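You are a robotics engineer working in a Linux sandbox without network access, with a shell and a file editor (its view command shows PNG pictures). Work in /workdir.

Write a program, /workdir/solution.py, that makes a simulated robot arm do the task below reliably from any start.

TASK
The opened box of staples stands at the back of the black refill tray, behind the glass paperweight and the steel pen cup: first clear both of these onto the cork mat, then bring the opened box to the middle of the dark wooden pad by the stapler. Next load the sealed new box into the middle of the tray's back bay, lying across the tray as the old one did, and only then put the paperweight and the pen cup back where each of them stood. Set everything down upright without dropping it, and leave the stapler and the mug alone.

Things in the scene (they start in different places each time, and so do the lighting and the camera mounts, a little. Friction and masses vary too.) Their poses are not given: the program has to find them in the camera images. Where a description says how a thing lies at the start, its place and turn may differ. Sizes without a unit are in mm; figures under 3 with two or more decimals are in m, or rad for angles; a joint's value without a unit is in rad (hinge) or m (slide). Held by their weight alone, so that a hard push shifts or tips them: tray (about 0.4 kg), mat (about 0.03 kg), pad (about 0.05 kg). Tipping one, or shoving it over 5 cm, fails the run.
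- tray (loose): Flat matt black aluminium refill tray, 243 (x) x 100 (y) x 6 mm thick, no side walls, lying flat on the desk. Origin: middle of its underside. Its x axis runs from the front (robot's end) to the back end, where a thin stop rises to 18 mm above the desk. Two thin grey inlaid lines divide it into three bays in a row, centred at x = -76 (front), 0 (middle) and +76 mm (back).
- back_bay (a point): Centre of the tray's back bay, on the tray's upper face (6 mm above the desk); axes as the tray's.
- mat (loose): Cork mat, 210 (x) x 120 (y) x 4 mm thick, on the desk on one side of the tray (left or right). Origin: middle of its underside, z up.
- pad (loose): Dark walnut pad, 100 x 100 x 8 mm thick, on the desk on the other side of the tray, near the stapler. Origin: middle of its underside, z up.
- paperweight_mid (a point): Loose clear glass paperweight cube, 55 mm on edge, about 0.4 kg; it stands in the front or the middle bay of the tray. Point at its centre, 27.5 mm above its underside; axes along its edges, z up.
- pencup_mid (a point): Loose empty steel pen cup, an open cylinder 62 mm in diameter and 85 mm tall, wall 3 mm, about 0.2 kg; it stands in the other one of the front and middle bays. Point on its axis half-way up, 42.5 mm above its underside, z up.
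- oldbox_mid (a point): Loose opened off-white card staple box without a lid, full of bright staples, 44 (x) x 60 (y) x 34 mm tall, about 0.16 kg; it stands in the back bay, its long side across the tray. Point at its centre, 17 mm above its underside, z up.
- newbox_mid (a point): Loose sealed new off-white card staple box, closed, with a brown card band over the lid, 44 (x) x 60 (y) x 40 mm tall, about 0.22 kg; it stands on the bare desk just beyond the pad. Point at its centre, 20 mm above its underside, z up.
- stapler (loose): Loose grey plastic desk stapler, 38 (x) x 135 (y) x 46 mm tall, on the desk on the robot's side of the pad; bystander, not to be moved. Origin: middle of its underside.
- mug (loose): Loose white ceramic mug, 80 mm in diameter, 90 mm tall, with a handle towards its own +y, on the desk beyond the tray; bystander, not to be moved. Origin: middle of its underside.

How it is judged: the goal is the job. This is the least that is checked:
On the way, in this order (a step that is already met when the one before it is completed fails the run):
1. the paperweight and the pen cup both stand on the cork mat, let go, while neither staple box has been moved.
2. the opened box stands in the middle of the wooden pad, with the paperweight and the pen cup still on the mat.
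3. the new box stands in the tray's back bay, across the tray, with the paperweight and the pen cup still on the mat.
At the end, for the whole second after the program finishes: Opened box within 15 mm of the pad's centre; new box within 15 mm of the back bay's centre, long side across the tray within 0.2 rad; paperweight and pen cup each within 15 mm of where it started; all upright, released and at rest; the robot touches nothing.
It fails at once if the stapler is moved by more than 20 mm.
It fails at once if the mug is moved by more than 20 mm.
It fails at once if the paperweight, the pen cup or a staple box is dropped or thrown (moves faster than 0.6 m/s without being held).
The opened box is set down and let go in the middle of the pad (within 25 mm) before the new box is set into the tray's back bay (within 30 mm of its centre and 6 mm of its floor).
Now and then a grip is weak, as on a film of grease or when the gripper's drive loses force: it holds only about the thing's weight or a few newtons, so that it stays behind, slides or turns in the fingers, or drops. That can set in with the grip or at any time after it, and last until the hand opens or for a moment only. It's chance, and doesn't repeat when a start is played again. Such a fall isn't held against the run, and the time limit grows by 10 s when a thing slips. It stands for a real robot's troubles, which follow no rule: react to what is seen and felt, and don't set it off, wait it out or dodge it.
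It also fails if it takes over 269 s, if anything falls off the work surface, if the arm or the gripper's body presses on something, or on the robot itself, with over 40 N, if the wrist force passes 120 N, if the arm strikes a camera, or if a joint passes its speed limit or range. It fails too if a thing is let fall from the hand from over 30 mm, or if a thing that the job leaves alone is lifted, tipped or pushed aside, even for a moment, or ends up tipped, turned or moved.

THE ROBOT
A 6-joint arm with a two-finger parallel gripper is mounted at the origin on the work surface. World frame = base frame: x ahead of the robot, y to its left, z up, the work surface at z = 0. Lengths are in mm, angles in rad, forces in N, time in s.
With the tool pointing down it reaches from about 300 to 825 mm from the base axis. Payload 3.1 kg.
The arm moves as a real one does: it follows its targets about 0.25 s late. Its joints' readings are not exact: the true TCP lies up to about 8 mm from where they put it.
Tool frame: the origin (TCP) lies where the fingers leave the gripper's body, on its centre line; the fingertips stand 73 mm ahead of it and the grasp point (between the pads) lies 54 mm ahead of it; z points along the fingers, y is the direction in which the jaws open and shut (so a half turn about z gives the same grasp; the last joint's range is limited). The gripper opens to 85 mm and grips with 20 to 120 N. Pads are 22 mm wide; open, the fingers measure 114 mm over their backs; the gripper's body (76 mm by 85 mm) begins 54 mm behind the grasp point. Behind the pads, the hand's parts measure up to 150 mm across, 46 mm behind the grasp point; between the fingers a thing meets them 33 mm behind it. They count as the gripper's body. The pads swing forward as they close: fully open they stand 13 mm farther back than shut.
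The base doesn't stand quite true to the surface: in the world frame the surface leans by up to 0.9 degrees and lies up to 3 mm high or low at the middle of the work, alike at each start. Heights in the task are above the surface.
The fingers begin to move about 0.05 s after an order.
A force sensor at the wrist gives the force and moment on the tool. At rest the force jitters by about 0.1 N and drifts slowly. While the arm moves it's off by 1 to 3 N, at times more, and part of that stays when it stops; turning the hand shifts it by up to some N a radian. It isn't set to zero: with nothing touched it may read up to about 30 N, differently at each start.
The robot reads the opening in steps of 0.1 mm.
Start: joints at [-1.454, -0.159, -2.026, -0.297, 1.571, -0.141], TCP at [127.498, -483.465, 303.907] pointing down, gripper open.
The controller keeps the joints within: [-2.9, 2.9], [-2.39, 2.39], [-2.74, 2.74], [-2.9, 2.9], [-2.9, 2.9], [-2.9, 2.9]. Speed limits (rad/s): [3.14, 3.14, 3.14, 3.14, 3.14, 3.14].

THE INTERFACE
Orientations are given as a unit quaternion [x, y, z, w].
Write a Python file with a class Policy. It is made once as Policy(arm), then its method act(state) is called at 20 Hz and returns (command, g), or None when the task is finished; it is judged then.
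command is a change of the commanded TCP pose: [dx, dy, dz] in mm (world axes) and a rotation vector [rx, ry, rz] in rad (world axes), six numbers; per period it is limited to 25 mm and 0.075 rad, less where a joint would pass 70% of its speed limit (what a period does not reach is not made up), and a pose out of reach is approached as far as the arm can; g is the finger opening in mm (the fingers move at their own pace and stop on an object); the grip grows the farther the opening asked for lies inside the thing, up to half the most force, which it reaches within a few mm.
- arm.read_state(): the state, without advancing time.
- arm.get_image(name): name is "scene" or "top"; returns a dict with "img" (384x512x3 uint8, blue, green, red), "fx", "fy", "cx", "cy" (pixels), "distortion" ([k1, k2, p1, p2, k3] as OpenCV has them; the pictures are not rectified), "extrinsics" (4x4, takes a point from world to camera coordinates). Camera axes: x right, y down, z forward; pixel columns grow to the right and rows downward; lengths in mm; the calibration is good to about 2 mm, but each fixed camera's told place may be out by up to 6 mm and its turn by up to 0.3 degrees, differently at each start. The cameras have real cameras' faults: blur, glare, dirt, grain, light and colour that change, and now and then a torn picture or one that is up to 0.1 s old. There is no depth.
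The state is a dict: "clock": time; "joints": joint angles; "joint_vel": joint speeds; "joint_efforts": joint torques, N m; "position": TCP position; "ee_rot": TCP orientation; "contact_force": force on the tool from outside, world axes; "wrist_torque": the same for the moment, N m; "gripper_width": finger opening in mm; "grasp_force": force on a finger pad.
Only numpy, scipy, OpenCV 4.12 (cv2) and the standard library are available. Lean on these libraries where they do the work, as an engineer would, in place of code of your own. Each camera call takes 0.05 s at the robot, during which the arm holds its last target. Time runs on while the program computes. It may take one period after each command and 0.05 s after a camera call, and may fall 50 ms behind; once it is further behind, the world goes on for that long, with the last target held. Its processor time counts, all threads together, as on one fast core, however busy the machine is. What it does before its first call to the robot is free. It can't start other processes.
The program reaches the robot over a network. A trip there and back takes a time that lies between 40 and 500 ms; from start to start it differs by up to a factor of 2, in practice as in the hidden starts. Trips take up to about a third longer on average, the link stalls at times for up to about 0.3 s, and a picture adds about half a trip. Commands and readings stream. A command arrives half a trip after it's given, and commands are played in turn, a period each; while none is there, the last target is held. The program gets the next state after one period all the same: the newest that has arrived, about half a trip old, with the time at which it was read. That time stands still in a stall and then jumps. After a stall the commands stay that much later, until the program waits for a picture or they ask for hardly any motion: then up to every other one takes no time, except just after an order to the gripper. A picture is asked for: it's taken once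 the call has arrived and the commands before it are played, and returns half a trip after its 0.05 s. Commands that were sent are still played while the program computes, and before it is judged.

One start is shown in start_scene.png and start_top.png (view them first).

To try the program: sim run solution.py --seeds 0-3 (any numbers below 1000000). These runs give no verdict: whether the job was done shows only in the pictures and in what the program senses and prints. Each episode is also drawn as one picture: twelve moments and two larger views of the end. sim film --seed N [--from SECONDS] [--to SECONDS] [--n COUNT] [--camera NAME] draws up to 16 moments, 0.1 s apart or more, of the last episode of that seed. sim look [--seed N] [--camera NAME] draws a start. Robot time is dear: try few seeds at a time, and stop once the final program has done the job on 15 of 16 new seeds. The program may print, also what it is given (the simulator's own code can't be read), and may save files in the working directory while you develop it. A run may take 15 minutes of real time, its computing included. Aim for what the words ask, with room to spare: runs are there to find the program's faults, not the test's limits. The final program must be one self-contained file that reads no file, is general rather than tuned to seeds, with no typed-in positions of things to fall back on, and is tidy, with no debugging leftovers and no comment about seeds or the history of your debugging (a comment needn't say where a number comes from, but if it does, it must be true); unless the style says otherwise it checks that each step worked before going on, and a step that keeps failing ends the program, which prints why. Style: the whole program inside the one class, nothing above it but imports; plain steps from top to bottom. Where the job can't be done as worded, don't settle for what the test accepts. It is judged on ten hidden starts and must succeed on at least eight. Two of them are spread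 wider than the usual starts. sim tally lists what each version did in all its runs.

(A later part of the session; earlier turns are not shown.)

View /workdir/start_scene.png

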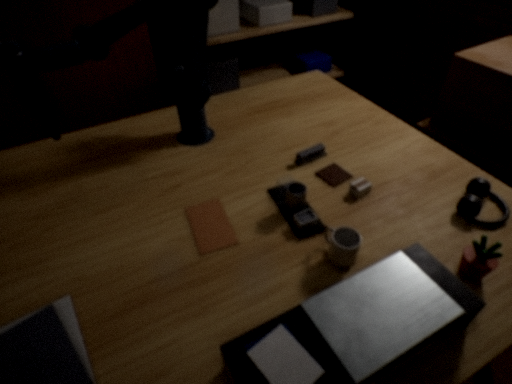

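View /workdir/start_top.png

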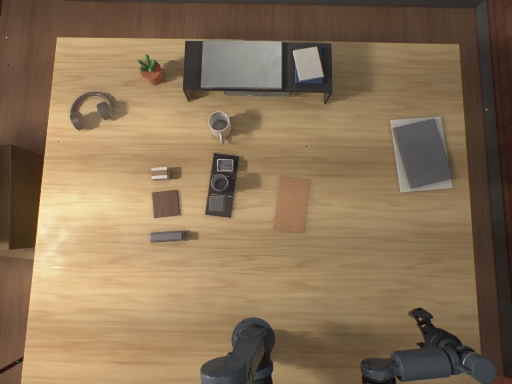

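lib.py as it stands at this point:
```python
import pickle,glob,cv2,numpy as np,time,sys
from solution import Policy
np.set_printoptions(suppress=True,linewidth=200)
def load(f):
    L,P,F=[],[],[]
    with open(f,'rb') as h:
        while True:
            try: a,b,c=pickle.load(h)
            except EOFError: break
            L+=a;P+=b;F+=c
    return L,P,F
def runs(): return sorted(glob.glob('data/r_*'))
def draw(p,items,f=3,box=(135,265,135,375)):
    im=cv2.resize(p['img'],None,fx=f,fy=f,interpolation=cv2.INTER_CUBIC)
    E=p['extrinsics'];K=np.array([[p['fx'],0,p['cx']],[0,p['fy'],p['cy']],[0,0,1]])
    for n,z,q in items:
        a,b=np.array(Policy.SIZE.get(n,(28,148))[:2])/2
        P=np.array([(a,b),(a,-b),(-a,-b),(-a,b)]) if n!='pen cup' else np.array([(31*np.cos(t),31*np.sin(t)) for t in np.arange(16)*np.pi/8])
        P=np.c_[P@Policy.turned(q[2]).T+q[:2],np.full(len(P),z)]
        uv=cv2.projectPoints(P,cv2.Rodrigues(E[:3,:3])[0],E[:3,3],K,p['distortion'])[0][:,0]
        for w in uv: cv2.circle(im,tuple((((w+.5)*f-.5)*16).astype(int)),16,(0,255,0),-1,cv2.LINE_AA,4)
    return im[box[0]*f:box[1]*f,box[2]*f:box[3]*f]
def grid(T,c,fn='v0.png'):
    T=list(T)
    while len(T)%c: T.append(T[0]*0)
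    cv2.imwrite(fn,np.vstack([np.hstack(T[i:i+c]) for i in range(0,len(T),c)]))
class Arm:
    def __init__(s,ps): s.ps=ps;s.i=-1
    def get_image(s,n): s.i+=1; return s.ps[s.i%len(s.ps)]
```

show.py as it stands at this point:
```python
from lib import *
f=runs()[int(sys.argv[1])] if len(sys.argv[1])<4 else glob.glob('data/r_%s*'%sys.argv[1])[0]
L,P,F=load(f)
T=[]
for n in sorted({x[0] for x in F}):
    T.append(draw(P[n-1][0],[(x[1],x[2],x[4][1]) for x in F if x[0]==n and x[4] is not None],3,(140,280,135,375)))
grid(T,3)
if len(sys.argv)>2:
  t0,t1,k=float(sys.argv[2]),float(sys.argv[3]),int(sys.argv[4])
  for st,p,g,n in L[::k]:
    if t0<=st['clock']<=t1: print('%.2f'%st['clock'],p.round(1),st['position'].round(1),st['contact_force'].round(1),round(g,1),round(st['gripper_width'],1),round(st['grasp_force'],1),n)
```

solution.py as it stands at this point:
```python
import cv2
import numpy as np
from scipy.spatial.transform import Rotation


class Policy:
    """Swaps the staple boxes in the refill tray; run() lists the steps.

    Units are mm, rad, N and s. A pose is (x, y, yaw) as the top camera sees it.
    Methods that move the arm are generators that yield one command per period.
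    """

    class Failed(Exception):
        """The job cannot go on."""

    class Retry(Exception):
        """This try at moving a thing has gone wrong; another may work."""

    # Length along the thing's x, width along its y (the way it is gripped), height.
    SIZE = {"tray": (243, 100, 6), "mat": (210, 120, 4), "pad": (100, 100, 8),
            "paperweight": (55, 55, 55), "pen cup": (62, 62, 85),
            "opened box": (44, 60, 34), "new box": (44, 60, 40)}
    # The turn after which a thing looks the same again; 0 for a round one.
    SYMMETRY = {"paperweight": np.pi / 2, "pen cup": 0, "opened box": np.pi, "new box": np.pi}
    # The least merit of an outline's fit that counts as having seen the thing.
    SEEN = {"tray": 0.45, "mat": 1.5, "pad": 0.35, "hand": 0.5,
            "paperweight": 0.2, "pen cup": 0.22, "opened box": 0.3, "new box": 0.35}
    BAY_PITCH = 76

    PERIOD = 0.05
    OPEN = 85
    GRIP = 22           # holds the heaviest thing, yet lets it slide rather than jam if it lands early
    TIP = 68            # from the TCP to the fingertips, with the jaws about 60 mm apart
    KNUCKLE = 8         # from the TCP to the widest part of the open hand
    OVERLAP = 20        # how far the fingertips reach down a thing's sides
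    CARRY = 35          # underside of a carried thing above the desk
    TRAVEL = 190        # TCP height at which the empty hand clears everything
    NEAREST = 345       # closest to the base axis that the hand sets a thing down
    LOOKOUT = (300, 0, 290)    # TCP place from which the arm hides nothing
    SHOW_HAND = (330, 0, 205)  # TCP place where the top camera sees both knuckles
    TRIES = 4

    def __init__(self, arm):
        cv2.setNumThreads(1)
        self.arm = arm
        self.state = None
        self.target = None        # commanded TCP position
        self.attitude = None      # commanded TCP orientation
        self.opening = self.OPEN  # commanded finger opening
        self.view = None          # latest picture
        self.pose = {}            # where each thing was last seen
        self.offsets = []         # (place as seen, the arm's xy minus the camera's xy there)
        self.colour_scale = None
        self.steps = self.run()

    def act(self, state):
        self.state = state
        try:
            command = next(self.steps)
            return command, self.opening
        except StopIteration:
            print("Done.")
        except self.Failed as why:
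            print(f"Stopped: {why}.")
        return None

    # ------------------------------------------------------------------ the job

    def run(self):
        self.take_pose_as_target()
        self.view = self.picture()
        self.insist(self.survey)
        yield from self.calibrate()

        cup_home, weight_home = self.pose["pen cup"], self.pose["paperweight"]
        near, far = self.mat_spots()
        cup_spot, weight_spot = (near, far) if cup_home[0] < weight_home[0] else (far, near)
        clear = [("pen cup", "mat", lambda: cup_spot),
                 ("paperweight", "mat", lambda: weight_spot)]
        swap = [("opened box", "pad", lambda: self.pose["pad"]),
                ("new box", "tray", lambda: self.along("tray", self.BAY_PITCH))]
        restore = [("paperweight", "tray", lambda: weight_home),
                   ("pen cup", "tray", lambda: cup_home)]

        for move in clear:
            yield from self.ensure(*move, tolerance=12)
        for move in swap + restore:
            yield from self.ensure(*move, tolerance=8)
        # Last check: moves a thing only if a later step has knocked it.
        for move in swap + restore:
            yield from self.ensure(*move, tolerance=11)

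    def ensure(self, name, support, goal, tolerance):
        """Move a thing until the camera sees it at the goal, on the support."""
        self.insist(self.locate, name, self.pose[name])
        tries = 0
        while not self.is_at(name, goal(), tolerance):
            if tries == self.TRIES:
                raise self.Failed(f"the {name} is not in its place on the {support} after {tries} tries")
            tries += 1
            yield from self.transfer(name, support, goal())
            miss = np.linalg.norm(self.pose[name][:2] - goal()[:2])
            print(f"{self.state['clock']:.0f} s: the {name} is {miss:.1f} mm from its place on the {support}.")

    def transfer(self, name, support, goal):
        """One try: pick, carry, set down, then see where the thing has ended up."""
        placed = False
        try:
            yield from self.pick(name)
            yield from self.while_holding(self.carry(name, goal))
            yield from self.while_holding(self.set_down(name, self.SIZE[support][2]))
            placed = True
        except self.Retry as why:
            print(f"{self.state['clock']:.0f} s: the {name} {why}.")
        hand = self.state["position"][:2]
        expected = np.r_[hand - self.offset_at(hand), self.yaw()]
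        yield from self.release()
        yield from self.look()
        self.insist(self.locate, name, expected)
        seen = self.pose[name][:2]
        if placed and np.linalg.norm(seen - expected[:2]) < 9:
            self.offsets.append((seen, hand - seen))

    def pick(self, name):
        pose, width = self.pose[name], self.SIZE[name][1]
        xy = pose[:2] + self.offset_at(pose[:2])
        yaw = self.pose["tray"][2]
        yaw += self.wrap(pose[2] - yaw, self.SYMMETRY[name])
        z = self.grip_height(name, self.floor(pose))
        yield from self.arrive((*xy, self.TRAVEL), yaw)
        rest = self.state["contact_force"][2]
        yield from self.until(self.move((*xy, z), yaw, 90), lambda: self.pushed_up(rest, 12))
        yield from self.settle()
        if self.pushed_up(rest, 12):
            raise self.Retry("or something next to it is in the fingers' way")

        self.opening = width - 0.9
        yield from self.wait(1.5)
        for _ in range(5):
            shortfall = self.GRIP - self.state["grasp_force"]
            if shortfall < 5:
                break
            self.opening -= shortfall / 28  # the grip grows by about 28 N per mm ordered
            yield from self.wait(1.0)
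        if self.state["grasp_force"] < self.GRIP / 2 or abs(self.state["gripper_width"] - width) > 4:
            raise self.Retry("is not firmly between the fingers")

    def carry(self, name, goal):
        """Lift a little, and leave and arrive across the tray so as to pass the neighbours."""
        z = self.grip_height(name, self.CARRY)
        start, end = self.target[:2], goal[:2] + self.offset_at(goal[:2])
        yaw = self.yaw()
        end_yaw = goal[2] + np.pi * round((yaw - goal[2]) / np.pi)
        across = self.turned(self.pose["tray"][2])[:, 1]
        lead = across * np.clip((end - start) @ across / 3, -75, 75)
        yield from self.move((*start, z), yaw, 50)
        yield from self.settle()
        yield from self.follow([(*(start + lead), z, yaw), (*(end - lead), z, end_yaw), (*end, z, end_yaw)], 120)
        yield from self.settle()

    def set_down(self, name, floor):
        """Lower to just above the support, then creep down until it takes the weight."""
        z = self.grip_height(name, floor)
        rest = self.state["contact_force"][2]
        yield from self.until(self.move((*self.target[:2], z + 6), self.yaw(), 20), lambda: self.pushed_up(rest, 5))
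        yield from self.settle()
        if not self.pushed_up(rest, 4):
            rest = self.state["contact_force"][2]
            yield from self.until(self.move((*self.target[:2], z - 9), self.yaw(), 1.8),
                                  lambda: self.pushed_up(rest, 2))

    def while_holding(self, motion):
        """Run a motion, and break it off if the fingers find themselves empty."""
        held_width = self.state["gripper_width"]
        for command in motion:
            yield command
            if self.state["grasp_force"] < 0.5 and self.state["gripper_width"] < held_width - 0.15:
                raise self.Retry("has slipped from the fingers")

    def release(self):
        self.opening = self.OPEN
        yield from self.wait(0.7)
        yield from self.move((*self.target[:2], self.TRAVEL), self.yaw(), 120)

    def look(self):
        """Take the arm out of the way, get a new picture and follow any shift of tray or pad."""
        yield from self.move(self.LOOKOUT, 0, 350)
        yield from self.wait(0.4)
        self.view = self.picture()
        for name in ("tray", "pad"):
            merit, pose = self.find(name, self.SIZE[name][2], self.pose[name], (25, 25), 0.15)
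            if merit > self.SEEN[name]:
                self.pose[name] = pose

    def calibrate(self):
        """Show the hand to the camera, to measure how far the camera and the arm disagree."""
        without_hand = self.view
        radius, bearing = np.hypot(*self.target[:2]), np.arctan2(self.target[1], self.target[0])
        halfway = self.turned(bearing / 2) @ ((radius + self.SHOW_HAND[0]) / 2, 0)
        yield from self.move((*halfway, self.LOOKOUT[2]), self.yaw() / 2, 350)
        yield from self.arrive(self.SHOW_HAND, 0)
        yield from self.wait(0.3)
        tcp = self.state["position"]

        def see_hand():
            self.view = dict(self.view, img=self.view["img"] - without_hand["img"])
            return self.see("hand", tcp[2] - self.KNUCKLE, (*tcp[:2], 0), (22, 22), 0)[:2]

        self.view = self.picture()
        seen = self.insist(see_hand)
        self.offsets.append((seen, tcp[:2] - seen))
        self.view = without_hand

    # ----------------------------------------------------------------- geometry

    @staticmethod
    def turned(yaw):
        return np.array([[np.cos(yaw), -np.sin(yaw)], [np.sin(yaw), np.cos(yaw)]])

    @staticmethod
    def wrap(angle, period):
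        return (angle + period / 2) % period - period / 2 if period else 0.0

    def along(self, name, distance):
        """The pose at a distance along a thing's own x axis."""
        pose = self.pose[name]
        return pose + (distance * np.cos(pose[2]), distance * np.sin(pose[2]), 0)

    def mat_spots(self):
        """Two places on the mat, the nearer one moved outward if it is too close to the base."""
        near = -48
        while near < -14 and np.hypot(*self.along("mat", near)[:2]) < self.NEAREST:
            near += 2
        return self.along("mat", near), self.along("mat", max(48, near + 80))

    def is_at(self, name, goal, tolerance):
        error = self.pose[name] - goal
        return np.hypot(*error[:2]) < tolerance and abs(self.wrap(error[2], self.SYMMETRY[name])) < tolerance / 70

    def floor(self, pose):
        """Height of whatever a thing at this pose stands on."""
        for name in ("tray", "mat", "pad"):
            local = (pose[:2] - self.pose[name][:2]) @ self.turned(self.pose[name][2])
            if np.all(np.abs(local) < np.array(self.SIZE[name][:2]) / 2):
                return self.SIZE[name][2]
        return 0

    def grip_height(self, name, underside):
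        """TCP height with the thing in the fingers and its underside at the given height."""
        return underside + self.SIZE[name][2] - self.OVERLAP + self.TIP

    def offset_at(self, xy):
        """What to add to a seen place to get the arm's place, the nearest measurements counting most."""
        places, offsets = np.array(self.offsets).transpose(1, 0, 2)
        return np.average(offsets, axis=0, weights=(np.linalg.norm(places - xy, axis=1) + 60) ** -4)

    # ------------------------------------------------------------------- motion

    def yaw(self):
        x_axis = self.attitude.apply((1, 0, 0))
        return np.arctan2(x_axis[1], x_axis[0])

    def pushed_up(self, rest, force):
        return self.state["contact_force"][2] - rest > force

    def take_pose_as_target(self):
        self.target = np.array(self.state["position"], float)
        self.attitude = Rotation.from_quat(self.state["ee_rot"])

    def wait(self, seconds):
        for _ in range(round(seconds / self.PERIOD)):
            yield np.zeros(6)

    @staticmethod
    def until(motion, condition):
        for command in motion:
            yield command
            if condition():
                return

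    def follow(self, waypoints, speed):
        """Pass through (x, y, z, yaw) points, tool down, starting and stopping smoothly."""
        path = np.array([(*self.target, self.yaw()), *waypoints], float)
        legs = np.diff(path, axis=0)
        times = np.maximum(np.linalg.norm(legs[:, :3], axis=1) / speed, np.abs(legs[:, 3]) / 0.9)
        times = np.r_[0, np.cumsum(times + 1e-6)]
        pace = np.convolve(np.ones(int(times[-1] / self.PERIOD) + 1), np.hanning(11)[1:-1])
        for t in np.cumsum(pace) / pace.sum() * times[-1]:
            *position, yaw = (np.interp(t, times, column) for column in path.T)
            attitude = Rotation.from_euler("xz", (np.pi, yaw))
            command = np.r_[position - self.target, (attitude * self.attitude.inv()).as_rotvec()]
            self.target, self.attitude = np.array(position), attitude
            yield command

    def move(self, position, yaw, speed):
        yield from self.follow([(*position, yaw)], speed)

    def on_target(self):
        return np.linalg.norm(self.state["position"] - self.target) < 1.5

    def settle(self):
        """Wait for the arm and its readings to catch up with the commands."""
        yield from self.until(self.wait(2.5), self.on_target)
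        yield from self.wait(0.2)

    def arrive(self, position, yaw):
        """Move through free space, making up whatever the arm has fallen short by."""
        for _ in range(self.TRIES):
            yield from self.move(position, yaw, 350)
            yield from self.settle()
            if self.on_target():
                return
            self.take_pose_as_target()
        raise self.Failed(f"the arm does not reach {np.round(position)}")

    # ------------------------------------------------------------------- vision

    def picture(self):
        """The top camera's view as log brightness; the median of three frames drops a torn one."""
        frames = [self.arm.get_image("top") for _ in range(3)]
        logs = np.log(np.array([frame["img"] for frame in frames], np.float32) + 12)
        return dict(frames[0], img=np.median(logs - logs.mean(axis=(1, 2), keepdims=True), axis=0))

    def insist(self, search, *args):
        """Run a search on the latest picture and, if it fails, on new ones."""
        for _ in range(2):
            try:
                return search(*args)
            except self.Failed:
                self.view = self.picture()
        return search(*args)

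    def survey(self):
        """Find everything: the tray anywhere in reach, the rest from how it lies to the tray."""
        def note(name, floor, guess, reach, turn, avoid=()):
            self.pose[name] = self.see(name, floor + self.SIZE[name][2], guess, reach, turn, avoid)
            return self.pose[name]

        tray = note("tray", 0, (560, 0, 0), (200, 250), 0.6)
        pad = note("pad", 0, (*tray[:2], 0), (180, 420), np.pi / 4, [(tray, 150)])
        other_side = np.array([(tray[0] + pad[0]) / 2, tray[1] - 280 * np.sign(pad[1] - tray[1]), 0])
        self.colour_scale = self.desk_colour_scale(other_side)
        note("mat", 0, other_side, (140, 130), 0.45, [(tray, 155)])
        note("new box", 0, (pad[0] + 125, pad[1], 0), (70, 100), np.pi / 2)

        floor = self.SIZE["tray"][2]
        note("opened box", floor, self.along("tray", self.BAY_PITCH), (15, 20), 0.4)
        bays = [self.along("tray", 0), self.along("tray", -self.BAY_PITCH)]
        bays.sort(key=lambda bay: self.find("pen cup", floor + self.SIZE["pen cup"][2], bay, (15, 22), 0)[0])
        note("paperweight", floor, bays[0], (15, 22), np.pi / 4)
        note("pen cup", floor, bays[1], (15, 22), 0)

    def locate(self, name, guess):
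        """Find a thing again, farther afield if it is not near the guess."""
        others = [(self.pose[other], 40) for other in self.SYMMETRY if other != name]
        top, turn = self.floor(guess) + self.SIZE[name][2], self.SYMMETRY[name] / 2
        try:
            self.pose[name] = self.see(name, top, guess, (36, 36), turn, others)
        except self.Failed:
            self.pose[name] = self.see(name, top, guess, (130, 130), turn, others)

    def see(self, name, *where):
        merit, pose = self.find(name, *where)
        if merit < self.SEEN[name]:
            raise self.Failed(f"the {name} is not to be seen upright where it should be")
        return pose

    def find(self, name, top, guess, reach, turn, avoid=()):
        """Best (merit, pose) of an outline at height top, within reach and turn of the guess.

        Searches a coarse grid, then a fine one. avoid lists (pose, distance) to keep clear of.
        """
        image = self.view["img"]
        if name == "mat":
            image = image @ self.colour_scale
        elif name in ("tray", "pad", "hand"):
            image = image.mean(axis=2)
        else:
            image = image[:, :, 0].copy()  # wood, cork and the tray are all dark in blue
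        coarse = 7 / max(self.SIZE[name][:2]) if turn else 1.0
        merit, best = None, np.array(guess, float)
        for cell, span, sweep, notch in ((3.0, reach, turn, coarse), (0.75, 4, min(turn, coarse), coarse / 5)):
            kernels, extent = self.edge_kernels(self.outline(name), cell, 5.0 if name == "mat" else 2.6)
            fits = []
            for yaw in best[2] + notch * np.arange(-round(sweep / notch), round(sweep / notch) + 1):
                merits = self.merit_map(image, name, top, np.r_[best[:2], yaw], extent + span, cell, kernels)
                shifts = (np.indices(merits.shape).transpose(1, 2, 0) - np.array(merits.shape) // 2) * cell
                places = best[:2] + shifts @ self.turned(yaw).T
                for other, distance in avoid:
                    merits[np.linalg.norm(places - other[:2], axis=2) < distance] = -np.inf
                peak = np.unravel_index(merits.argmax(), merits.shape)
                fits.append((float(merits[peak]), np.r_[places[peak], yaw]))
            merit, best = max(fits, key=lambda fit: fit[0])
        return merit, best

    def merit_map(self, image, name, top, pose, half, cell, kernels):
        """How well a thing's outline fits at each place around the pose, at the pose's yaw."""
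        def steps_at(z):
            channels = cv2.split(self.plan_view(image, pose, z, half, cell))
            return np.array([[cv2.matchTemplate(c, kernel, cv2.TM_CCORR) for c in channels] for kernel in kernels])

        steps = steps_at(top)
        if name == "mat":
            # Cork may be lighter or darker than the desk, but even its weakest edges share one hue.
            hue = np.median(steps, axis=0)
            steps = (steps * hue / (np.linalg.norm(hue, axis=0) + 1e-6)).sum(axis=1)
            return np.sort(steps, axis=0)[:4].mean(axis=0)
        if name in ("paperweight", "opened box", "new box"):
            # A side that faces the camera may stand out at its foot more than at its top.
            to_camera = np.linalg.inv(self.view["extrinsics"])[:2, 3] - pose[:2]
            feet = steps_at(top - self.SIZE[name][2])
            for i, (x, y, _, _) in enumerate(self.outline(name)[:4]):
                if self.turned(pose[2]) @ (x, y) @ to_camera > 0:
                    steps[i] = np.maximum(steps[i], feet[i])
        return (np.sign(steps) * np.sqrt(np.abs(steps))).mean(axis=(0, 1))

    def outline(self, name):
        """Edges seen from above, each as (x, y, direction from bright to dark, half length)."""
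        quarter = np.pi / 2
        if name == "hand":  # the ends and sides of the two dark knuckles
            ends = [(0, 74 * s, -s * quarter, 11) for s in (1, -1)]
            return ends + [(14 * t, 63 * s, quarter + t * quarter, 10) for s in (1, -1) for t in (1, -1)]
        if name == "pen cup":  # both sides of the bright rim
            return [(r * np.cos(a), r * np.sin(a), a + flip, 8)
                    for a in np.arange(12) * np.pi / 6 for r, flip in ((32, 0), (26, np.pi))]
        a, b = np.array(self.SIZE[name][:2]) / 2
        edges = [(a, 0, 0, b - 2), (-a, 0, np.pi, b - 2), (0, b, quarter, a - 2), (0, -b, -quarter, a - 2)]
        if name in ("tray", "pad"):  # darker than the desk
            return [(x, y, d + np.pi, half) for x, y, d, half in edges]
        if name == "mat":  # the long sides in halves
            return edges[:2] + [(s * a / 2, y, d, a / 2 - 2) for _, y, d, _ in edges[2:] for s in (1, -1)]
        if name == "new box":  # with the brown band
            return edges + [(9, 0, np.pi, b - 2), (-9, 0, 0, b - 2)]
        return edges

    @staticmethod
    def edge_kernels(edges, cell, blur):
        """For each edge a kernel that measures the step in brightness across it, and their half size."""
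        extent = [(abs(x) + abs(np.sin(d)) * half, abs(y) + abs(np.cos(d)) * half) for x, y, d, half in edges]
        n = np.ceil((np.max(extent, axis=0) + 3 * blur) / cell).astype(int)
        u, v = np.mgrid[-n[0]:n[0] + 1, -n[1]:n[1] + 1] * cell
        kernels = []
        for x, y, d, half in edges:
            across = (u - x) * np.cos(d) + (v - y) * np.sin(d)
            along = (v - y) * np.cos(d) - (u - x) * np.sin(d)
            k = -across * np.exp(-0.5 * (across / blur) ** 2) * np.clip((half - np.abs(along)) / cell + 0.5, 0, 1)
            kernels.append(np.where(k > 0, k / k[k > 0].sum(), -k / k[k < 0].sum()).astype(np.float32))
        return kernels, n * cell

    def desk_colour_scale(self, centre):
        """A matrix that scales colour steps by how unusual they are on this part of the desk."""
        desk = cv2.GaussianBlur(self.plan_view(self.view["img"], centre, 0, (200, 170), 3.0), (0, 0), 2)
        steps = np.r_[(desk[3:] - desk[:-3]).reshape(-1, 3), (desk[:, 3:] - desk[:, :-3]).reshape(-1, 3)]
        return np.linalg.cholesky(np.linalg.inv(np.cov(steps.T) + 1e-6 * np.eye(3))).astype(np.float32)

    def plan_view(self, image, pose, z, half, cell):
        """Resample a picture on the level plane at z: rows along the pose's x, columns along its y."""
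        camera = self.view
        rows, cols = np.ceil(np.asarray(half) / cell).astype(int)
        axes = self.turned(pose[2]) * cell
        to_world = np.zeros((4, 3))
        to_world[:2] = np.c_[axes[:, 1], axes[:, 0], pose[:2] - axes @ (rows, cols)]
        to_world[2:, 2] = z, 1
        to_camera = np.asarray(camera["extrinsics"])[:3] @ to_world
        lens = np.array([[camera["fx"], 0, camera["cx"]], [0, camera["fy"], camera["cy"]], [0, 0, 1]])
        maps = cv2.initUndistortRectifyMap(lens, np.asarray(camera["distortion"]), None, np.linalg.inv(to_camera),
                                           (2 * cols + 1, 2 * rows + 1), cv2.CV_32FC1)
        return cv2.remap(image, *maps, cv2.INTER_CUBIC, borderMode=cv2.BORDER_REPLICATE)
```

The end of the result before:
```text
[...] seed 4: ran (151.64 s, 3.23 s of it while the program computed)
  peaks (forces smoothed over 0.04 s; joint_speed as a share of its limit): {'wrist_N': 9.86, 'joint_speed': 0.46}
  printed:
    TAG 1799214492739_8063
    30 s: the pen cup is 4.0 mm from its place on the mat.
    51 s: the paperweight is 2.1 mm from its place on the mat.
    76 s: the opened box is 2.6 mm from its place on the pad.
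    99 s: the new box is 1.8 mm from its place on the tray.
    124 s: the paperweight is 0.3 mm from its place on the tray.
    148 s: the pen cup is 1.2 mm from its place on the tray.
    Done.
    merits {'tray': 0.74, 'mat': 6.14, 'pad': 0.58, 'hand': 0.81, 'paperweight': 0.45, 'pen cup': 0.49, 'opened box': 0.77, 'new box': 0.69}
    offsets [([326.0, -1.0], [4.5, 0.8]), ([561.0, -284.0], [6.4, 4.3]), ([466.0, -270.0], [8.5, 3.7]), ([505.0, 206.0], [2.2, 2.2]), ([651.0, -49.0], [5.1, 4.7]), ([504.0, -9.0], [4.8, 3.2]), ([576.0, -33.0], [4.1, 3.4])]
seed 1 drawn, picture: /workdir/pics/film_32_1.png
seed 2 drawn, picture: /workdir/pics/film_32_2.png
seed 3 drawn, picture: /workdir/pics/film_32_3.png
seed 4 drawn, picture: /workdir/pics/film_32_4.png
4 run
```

```bash
cd /workdir; cat > crops.py <<'E'
from lib import *
def crop(p,n,z,q):
    v=Policy(None);v.view=p
    im=v.plan_view(p['img'],np.r_[q[:2],0],z,(60,60),.6).astype(float)[::-1,::-1]
    im=np.ascontiguousarray((np.clip(im/np.percentile(im,99.5),0,1)**.8*255).astype(np.uint8))
    a,b=np.array(Policy.SIZE.get(n,(28,148))[:2])/2
    P=np.array([(a,b),(a,-b),(-a,-b),(-a,b)]) if n!='pen cup' else np.array([(31*np.cos(t),31*np.sin(t)) for t in np.arange(8)*np.pi/4])
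    for w in P@Policy.turned(q[2]).T: cv2.circle(im,(int(round(100-w[1]/.6)),int(round(100-w[0]/.6))),2,(0,255,0),-1)
    return im
T=[]
for f in runs()[-int(sys.argv[1]):]:
    L,P,F=load(f);row=[]
    for n,idx in (('paperweight',(0,2,4)),('pen cup',(4,)),('opened box',(2,)),('new box',(0,2))):
        G=[x for x in F if x[1]==n]
        for i in idx:
            x=G[min(i,len(G)-1)];im=crop(P[x[0]-1][0],n,x[2],x[4][1]);cv2.putText(im,'%.2f'%x[4][0],(3,14),0,.5,(0,0,255),1);row.append(im)
    T+=row
    out=[]
    import itertools
    for k,g in itertools.groupby(L,key=lambda x:'while_holding' in x[3]):
        g=list(g)
        if k: out.append('%.0f-%.0fN %.1f-%.1f'%(min(x[0]['grasp_force'] for x in g),max(x[0]['grasp_force'] for x in g),min(x[0]['gripper_width'] for x in g),max(x[0]['gripper_width'] for x in g)))
    print(f[-10:],out)
grid(T,7)
E
python3 crops.py 4
```

View /workdir/v0.png

```text
1_8062.pkl ['22-22N 61.5-61.5', '25-25N 54.5-54.6', '22-23N 59.5-59.5', '21-22N 59.4-59.5', '28-29N 54.6-54.6', '39-40N 61.7-61.7']
2_8060.pkl ['19-19N 60.0-60.1', '25-26N 54.5-54.6', '24-25N 59.5-59.5', '21-22N 59.4-59.5', '26-27N 54.6-54.6', '18-18N 61.0-61.0']
9_8063.pkl ['36-37N 61.7-61.7', '39-40N 54.9-54.9', '26-26N 59.5-59.5', '22-22N 59.5-59.5', '29-29N 54.6-54.6', '35-35N 61.7-61.7']
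3_8058.pkl ['19-19N 60.4-60.4', '26-27N 54.6-54.6', '22-23N 59.5-59.5', '21-22N 59.4-59.5', '28-28N 54.6-54.6', '40-40N 61.7-61.7']
```

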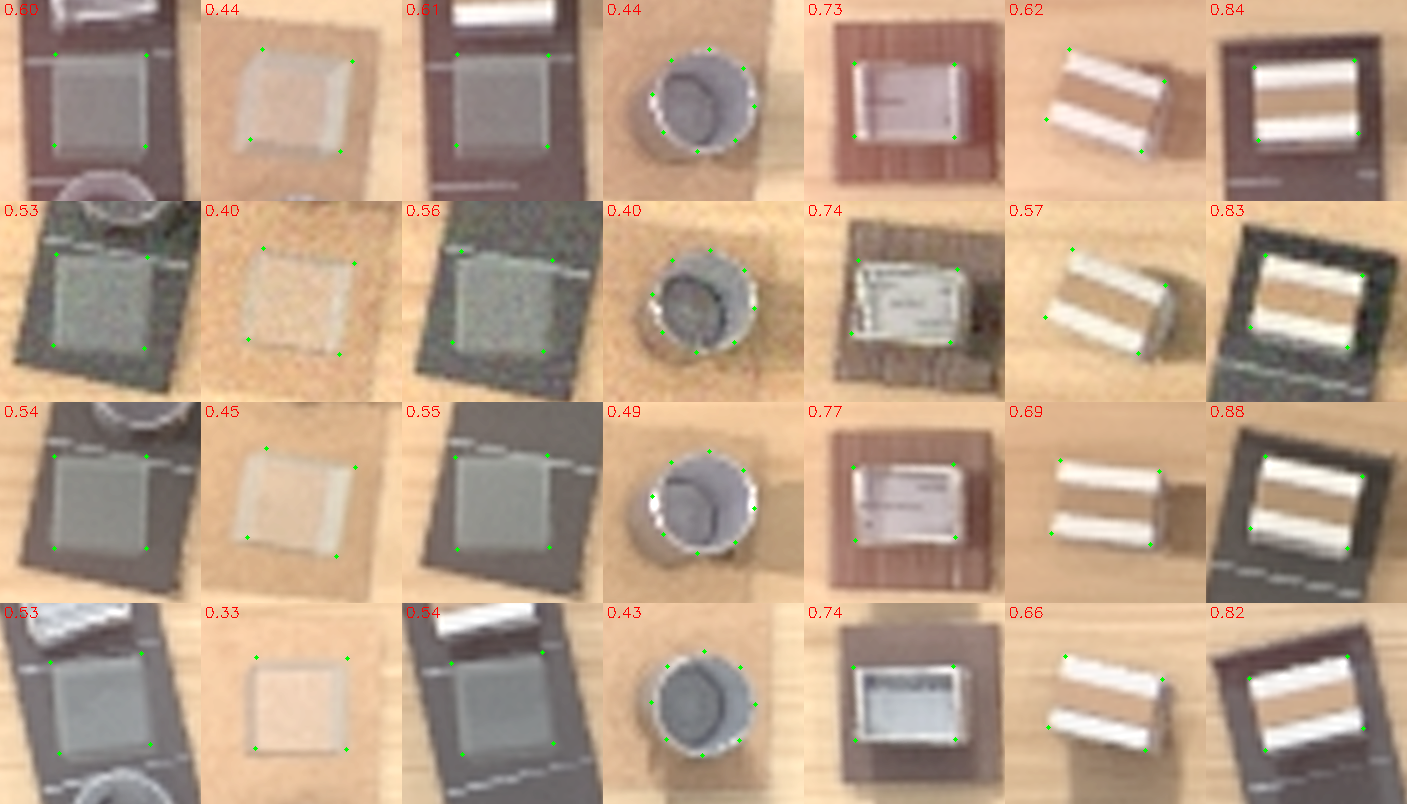

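```bash
cd /workdir; cat > inj.txt <<'E'

B1=Policy
class Policy(B1):
    n=0
    rng=np.random.default_rng()
    def carry(s,name,goal):
        s.n+=1
        if s.n in (1,3,5,7):
            st=s.pose[name]; d=goal[:2]-st[:2]; D=np.linalg.norm(d)
            across=s.turned(s.pose['tray'][2])[:,1]; across=across*np.sign(across@d)
            k=s.rng.choice(3)
            if name=='new box': xy=goal[:2]-across*[48,110,70][k]
            else: xy=[st[:2]+across*58,st[:2]+d*.5,goal[:2]-across*62][k]
            g=np.r_[xy,s.yaw()+s.rng.uniform(-.6,.6)]
            yield from super().carry(name,g)
            yield from s.move((*s.target[:2],s.grip_height(name,14)),s.yaw(),30); yield from s.settle()
            print('inject',name,k,g.round(2))
            raise s.Retry('fake drop')
        yield from super().carry(name,goal)
    def set_down(s,name,floor):
        f=s.state['contact_force'][2]; a=len(s.log)
        yield from super().set_down(name,floor-(14 if s.n>=9 else 0))
        if s.n>=9: print('early',name,s.state['grasp_force'],max(x[0]['contact_force'][2] for x in s.log[a:])-f)
E
cat solution.py wrap.txt inj.txt > dev.py; sim run dev.py --seeds 5-6
```

```text
seed 5: ran (237.77 s, 4.2 s of it while the program computed)
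  peaks (forces smoothed over 0.04 s; joint_speed as a share of its limit): {'wrist_N': 29.64, 'joint_speed': 0.47}
  printed:
    TAG 1799214667070_16255
    inject pen cup 2 [ 3.8560e+02  2.5836e+02 -5.0000e-02]
    27 s: the pen cup fake drop.
    30 s: the pen cup is 72.3 mm from its place on the mat.
    54 s: the pen cup is 8.6 mm from its place on the mat.
    inject paperweight 1 [ 5.1410e+02  2.0241e+02 -4.0000e-02]
    69 s: the paperweight fake drop.
    73 s: the paperweight is 111.5 mm from its place on the mat.
    97 s: the paperweight is 8.7 mm from its place on the mat.
    inject opened box 1 [ 5.2683e+02 -3.2650e+01 -3.3000e-01]
    113 s: the opened box fake drop.
    117 s: the opened box is 149.8 mm from its place on the pad.
    140 s: the opened box is 5.3 mm from its place on the pad.
    inject new box 0 [ 6.1037e+02  3.9160e+01 -1.2000e-01]
    156 s: the new box fake drop.
    160 s: the new box is 56.4 mm from its place on the tray.
    186 s: the new box is 4.1 mm from its place on the tray.
    early paperweight 63.783570504019735 31.970149809572632
    210 s: the paperweight is 3.2 mm from its place on the tray.
    early pen cup 21.598552940413356 30.521769721018032
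    234 s: the pen cup is 7.8 mm from its place on the tray.
    Done.
    merits {'tray': 0.74, 'mat': 7.86, 'pad': 0.68, 'hand': 0.74, 'paperweight': 0.27, 'pen cup': 0.24, 'opened box': 0.45, 'new box': 0.62}
    offsets [([328.0, -3.0], [2.2, 3.0]), ([396.0, 328.0], [-1.2, -4.8]), ([483.0, 299.0], [4.0, 2.5]), ([435.0, -161.0], [6.2, 5.3]), ([617.0, 84.0], [2.1, 5.8]), ([544.0, 100.0], [5.1, 4.4]), ([474.0, 109.0], [2.2, 5.2])]
seed 6: ran (217.08 s, 4.25 s of it while the program computed)
  peaks (forces smoothed over 0.04 s; joint_speed as a share of its limit): {'wrist_N': 36.0, 'joint_speed': 0.47}
  printed:
    TAG 1799214667057_16256
    inject pen cup 2 [516.72 264.21  -0.57]
    23 s: the pen cup fake drop.
    26 s: the pen cup is 73.8 mm from its place on the mat.
    50 s: the pen cup is 6.1 mm from its place on the mat.
    inject paperweight 2 [ 4.2083e+02  2.6869e+02 -3.7000e-01]
    64 s: the paperweight fake drop.
    67 s: the paperweight is 72.4 mm from its place on the mat.
    90 s: the paperweight is 3.8 mm from its place on the mat.
    inject opened box 0 [5.7958e+02 2.7000e+00 4.4000e-01]
    104 s: the opened box fake drop.
    107 s: the opened box is 210.4 mm from its place on the pad.
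    129 s: the opened box is 3.4 mm from its place on the pad.
    inject new box 1 [ 5.8088e+02 -4.6030e+01 -1.6000e-01]
    143 s: the new box fake drop.
    147 s: the new box is 109.4 mm from its place on the tray.
    170 s: the new box is 2.7 mm from its place on the tray.
    early paperweight 29.262171685695648 38.79712862778906
    191 s: the paperweight is 7.3 mm from its place on the tray.
    early pen cup 20.426943199709058 31.242421671566735
    214 s: the pen cup is 6.5 mm from its place on the tray.
    Done.
    merits {'tray': 0.71, 'mat': 8.74, 'pad': 0.65, 'hand': 0.88, 'paperweight': 0.38, 'pen cup': 0.32, 'opened box': 0.62, 'new box': 0.61}
    offsets [([328.0, -5.0], [2.2, 4.5]), ([520.0, 332.0], [3.5, -1.6]), ([424.0, 327.0], [4.4, 2.3]), ([457.0, -180.0], [4.3, 7.3]), ([589.0, 62.0], [2.1, 5.5]), ([443.0, 80.0], [3.0, 2.9]), ([514.0, 72.0], [2.7, 5.6])]
seed 5 drawn, picture: /workdir/pics/film_34_5.png
seed 6 drawn, picture: /workdir/pics/film_34_6.png
2 run
```

```bash
cd /workdir; cat > crops2.py <<'E'
exec(open('crops.py').read().split('T=[]')[0])
T=[]
for f in runs()[-int(sys.argv[1]):]:
    L,P,F=load(f);seen=set()
    for x in F:
        if x[1] in Policy.SYMMETRY and x[0]>6 and (x[1],round(x[4][1][0]/8),round(x[4][1][1]/8)) not in seen:
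            seen.add((x[1],round(x[4][1][0]/8),round(x[4][1][1]/8)))
            im=crop(P[x[0]-1][0],x[1],x[2],x[4][1]);cv2.putText(im,'%.2f %s'%(x[4][0],(x[4][1]-x[3])[:2].round()),(3,14),0,.5,(0,0,255),1);T.append(im)
grid(T,8)
E
python3 crops2.py 2;  python3 show.py -2 30 54 5
```

```bash
cd /workdir; python3 crops2.py 2
```

View /workdir/v0.png

```text
30.16 [519.5 256.8 190. ] [514.2 255.3 188.4] [-3.2  6.3  0.5] 85 85.0 0.0 ensure/transfer/pick/arrive/settle/until
30.41 [519.5 256.8 190. ] [518.3 256.8 189.6] [-3.5  5.8  0.8] 85 85.0 0.0 ensure/transfer/pick/arrive/settle/wait
30.67 [519.5 256.8 189.5] [519.1 257.1 189.9] [-3.3  6.2  0.6] 85 85.0 0.0 ensure/transfer/pick/until
30.84 [519.5 256.8 176.8] [519.2 257.2 189.9] [-3.1  6.1  0.5] 85 85.0 0.0 ensure/transfer/pick/until
31.17 [519.5 256.8 154.9] [519.3 257.2 189.9] [-3.1  6.   0.6] 85 85.0 0.0 ensure/transfer/pick/until
31.42 [519.5 256.8 136.2] [521.  257.8 187.7] [-3.5  6.   0.8] 85 85.0 0.0 ensure/transfer/pick/until
31.67 [519.5 256.8 133. ] [520.5 257.6 170.3] [-3.3  6.5 -0.2] 85 85.0 0.0 ensure/transfer/pick/settle/until
31.92 [519.5 256.8 133. ] [519.7 257.3 148.7] [-3.1  6.3  0.9] 85 85.0 0.0 ensure/transfer/pick/settle/until
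32.12 [519.5 256.8 133. ] [519.4 257.2 137.3] [-2.9  6.5  0.7] 85 85.0 0.0 ensure/transfer/pick/settle/until
32.41 [519.5 256.8 133. ] [519.6 256.8 133.7] [-3.2  5.9  1.1] 85 85.0 0.0 ensure/transfer/pick/settle/wait
32.66 [519.5 256.8 133. ] [519.6 256.7 133.2] [-3.   6.1  0.8] 61.1 85.0 0.0 ensure/transfer/pick/wait
32.91 [519.5 256.8 133. ] [519.6 256.7 133.1] [-3.2  6.3  0.9] 61.1 81.5 0.0 ensure/transfer/pick/wait
33.17 [519.5 256.8 133. ] [519.4 258.1 133.6] [-3.8  6.1  4.6] 61.1 61.4 16.8 ensure/transfer/pick/wait
33.40 [519.5 256.8 133. ] [519.6 257.5 133.6] [-4.   7.5  3.6] 61.1 61.4 16.9 ensure/transfer/pick/wait
33.65 [519.5 256.8 133. ] [519.7 257.2 133.5] [-3.8  7.4  3.5] 61.1 61.4 17.0 ensure/transfer/pick/wait
33.91 [519.5 256.8 133. ] [519.8 257.  133.5] [-3.9  7.6  3.8] 61.1 61.4 17.0 ensure/transfer/pick/wait
34.14 [519.5 256.8 133. ] [519.8 257.  133.5] [-3.9  7.2  4.3] 60.9 61.4 17.0 ensure/transfer/pick/wait
34.42 [519.5 256.8 133. ] [519.9 257.  133.5] [-3.9  7.   5.5] 60.9 61.3 19.4 ensure/transfer/pick/wait
34.66 [519.5 256.8 133. ] [519.9 257.  133.5] [-4.1  7.1  5.8] 60.9 61.3 19.7 ensure/transfer/pick/wait
34.92 [519.5 256.8 133. ] [519.8 257.  133.5] [-4.   7.   5.7] 60.9 61.3 19.7 ensure/transfer/pick/wait
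35.17 [519.5 256.8 134.7] [519.9 257.  133.5] [-4.1  7.1  5.8] 60.9 61.3 19.7 ensure/transfer/while_holding
35.42 [519.5 256.8 144.7] [519.8 257.  133.5] [-4.1  7.   5.8] 60.9 61.3 19.7 ensure/transfer/while_holding
35.67 [519.5 256.8 156.3] [519.8 257.  133.5] [-4.1  7.   5.7] 60.9 61.3 19.7 ensure/transfer/while_holding
35.85 [519.5 256.8 166.3] [519.  256.6 133.6] [-2.3  7.1  2.5] 60.9 61.3 19.7 ensure/transfer/while_holding
36.16 [519.5 256.8 168. ] [517.4 255.5 145. ] [-3.3  5.5 -1.4] 60.9 61.3 19.3 ensure/transfer/while_holding
36.40 [519.5 256.8 168. ] [519.2 256.2 159.1] [-3.4  5.8 -2.4] 60.9 61.3 19.3 ensure/transfer/while_holding
36.65 [519.5 256.8 168. ] [519.5 256.4 166.2] [-3.1  6.  -1.7] 60.9 61.3 19.3 ensure/transfer/while_holding
36.91 [519.5 257.  168. ] [519.5 256.5 167.6] [-3.3  6.1 -2. ] 60.9 61.3 19.3 ensure/transfer/while_holding
37.16 [520.2 268.8 168. ] [519.6 256.6 167.9] [-3.2  5.9 -1.8] 60.9 61.3 19.3 ensure/transfer/while_holding
37.42 [521.2 296.6 168. ] [519.6 256.6 168. ] [-3.2  5.9 -2.1] 60.9 61.3 19.3 ensure/transfer/while_holding
37.60 [522.4 323.1 168. ] [521.2 257.9 170.4] [-3.3  6.3 -2.3] 60.9 61.3 19.3 ensure/transfer/while_holding
37.86 [522.9 330.6 168. ] [522.2 277.1 169.9] [-2.3  5.3 -2. ] 60.9 61.3 19.3 ensure/transfer/while_holding
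38.15 [522.9 330.6 168. ] [522.  309.5 168.3] [-3.7  6.5 -1.7] 60.9 61.3 19.4 ensure/transfer/while_holding
38.36 [522.9 330.6 168. ] [521.7 326.  168. ] [-3.6  5.4 -2. ] 60.9 61.3 19.4 ensure/transfer/while_holding
38.67 [522.9 330.6 168. ] [521.6 331.9 168. ] [-2.9  5.9 -1.6] 60.9 61.3 19.4 ensure/transfer/while_holding
38.90 [522.9 330.6 168. ] [521.9 332.  168. ] [-3.2  6.1 -1.8] 60.9 61.3 19.4 ensure/transfer/while_holding
39.17 [522.9 330.6 168. ] [522.7 330.8 168. ] [-3.5  6.2 -1.6] 60.9 61.3 19.4 ensure/transfer/while_holding
39.42 [522.9 330.6 166.7] [522.9 330.5 168. ] [-3.5  6.  -1.7] 60.9 61.3 19.4 ensure/transfer/while_holding
39.67 [522.9 330.6 162.2] [522.9 330.5 168. ] [-3.4  6.  -1.7] 60.9 61.3 19.4 ensure/transfer/while_holding
39.88 [522.9 330.6 157.4] [522.9 330.5 167.5] [-3.3  6.2 -1.6] 60.9 61.3 19.4 ensure/transfer/while_holding
40.16 [522.9 330.6 152.6] [523.5 330.8 165.1] [-3.2  5.8 -0.7] 60.9 61.3 19.4 ensure/transfer/while_holding
40.40 [522.9 330.6 147.8] [524.4 331.2 162. ] [-3.2  5.7 -1.7] 60.9 61.3 19.4 ensure/transfer/while_holding
40.65 [522.9 330.6 143.7] [523.3 330.7 155.7] [-2.8  6.1 -1.8] 60.9 61.3 19.4 ensure/transfer/while_holding
40.92 [522.9 330.6 143. ] [523.  330.6 150.3] [-3.   6.  -1.6] 60.9 61.3 19.4 ensure/transfer/while_holding
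41.16 [522.9 330.6 143. ] [523.  330.6 146.1] [-3.2  5.7 -1.8] 60.9 61.3 19.4 ensure/transfer/while_holding
41.42 [522.9 330.6 143. ] [522.9 330.6 143.6] [-3.2  6.  -1.4] 60.9 61.3 19.4 ensure/transfer/while_holding
41.66 [522.9 330.6 142.9] [522.9 330.6 143.1] [-3.3  5.8 -1.7] 60.9 61.3 19.4 ensure/transfer/while_holding
41.92 [522.9 330.6 142.6] [522.9 330.6 143. ] [-3.3  6.  -1.7] 60.9 61.3 19.4 ensure/transfer/while_holding
42.10 [522.9 330.6 142.1] [522.9 330.6 143. ] [-3.3  6.  -1.6] 60.9 61.3 19.4 ensure/transfer/while_holding
42.42 [522.9 330.6 141.7] [522.9 330.6 142.7] [-3.3  6.1 -1.8] 60.9 61.3 19.4 ensure/transfer/while_holding
42.67 [522.9 330.6 141.2] [522.9 330.6 142.3] [-3.   6.  -1.7] 60.9 61.3 19.4 ensure/transfer/while_holding
42.89 [522.9 330.6 140.8] [522.9 330.5 141.9] [-3.2  6.  -1.8] 60.9 61.3 19.4 ensure/transfer/while_holding
43.12 [522.9 330.6 140.3] [522.9 330.6 141.5] [-3.2  6.  -1.6] 60.9 61.3 19.4 ensure/transfer/while_holding
43.42 [522.9 330.6 139.9] [522.9 330.6 141. ] [-3.2  6.  -1.7] 60.9 61.3 19.4 ensure/transfer/while_holding
43.59 [522.9 330.6 139.4] [522.9 330.5 140.6] [-3.   6.1 -1.7] 60.9 61.3 19.4 ensure/transfer/while_holding
43.91 [522.9 330.6 139. ] [522.9 330.5 140.1] [-3.   6.1 -1.5] 60.9 61.3 19.4 ensure/transfer/while_holding
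44.13 [522.9 330.6 138.5] [522.9 330.5 139.8] [-3.2  6.2 -1.5] 60.9 61.3 19.4 ensure/transfer/while_holding
44.40 [522.9 330.6 138.1] [522.9 330.5 139.2] [-3.1  6.1 -1.7] 60.9 61.3 19.4 ensure/transfer/while_holding
44.65 [522.9 330.6 137.6] [522.9 330.5 138.7] [-3.   6.2 -1.8] 60.9 61.3 19.4 ensure/transfer/while_holding
44.90 [522.9 330.6 137.2] [522.9 330.6 138.3] [-3.2  6.1 -1.7] 60.9 61.3 19.4 ensure/transfer/while_holding
45.15 [522.9 330.6 136.7] [522.9 330.5 137.8] [-3.   6.1 -1.6] 60.9 61.3 19.4 ensure/transfer/while_holding
45.42 [522.9 330.6 136.3] [522.9 330.6 137.4] [-3.   6.  -1.8] 60.9 61.3 19.4 ensure/transfer/while_holding
45.67 [522.9 330.6 135.8] [522.9 330.6 136.9] [-3.1  6.2 -1.7] 60.9 61.3 19.4 ensure/transfer/while_holding
45.92 [522.9 330.6 135.4] [523.1 330.6 136.7] [-3.   6.  -0.8] 60.9 61.3 19.4 ensure/transfer/while_holding
46.16 [522.9 330.6 135.1] [523.2 330.6 136.6] [-3.2  6.1  0.9] 85 61.3 19.4 ensure/transfer/release/wait
46.41 [522.9 330.6 135.1] [523.4 330.6 136.4] [-3.2  5.9  3.1] 85 61.3 19.4 ensure/transfer/release/wait
46.65 [522.9 330.6 135.1] [522.2 331.5 134.8] [-3.2  6.1  0.9] 85 81.7 0.0 ensure/transfer/release/wait
46.90 [522.9 330.6 136.9] [522.4 331.  134.8] [-2.8  5.9  0.4] 85 85.0 0.0 ensure/transfer/release/move/follow
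47.17 [522.9 330.6 157.1] [522.6 330.7 134.8] [-3.2  5.8  0.5] 85 85.0 0.0 ensure/transfer/release/move/follow
47.38 [522.9 330.6 182.7] [522.6 330.6 134.8] [-3.1  6.1  0.4] 85 85.0 0.0 ensure/transfer/release/move/follow
47.66 [522.9 330.6 190. ] [520.8 329.7 139.5] [-3.3  5.8 -0.5] 85 85.0 0.0 ensure/transfer/release/move/follow
47.88 [510.6 312.3 195.5] [522.5 330.5 164. ] [-2.4  6.4  0.3] 85 85.0 0.0 ensure/transfer/look/move/follow
47.93 [467.2 247.9 215. ] [522.7 330.6 169.2] [-3.1  6.2 -0.1] 85 85.0 0.0 ensure/transfer/look/move/follow
48.39 [420.7 179.1 235.8] [521.8 330.1 189.4] [-3.1  6.5  0.8] 85 85.0 0.0 ensure/transfer/look/move/follow
48.67 [374.3 110.2 256.7] [511.2 311.9 198.7] [-3.2  6.  -0.9] 85 85.0 0.0 ensure/transfer/look/move/follow
48.89 [328.   41.6 277.4] [480.  262.8 216. ] [-4.   5.5 -0.4] 85 85.0 0.0 ensure/transfer/look/move/follow
49.17 [301.    1.5 289.6] [431.3 188.7 240.4] [-2.3  6.5  1.1] 85 85.0 0.0 ensure/transfer/look/move/follow
49.39 [300.   0. 290.] [389.5 126.1 259.8] [-0.6  7.3  1.3] 85 85.0 0.0 ensure/transfer/look/wait
49.67 [300.   0. 290.] [339.4  51.2 282. ] [-4.3  6.1  1.9] 85 85.0 0.0 ensure/transfer/look/wait
51.73 [316.7   9.9 277.9] [300.  -0. 290.] [-3.   6.1  0.8] 85 85.0 0.0 ensure/transfer/pick/arrive/move/follow
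51.98 [375.7  44.6 235.5] [300.  -0. 290.] [-2.9  6.1  0.7] 85 85.0 0.0 ensure/transfer/pick/arrive/move/follow
52.08 [429.7  76.4 196.6] [300.6   0.3 289.3] [-3.8  6.7  1.1] 85 85.0 0.0 ensure/transfer/pick/arrive/move/follow
52.46 [438.8  81.8 190. ] [344.7  24.2 258.4] [-2.8  6.   0.1] 85 85.0 0.0 ensure/transfer/pick/arrive/settle/until
52.72 [438.8  81.8 190. ] [381.6  47.5 226.8] [-2.8  6.   1.4] 85 85.0 0.0 ensure/transfer/pick/arrive/settle/until
52.95 [438.8  81.8 190. ] [419.2  70.3 198.2] [-2.6  6.5  0.2] 85 85.0 0.0 ensure/transfer/pick/arrive/settle/until
53.23 [438.8  81.8 190. ] [434.6  79.8 188.9] [-2.8  5.9  0.4] 85 85.0 0.0 ensure/transfer/pick/arrive/settle/until
53.42 [438.8  81.8 190. ] [437.6  81.3 189.5] [-3.1  6.1  0.9] 85 85.0 0.0 ensure/transfer/pick/arrive/settle/wait
53.71 [438.8  81.8 189.5] [438.6  81.8 189.9] [-3.2  6.   0.9] 85 85.0 0.0 ensure/transfer/pick/until
53.98 [438.8  81.8 177.1] [438.8  81.9 190. ] [-3.2  6.2  0.7] 85 85.0 0.0 ensure/transfer/pick/until
```

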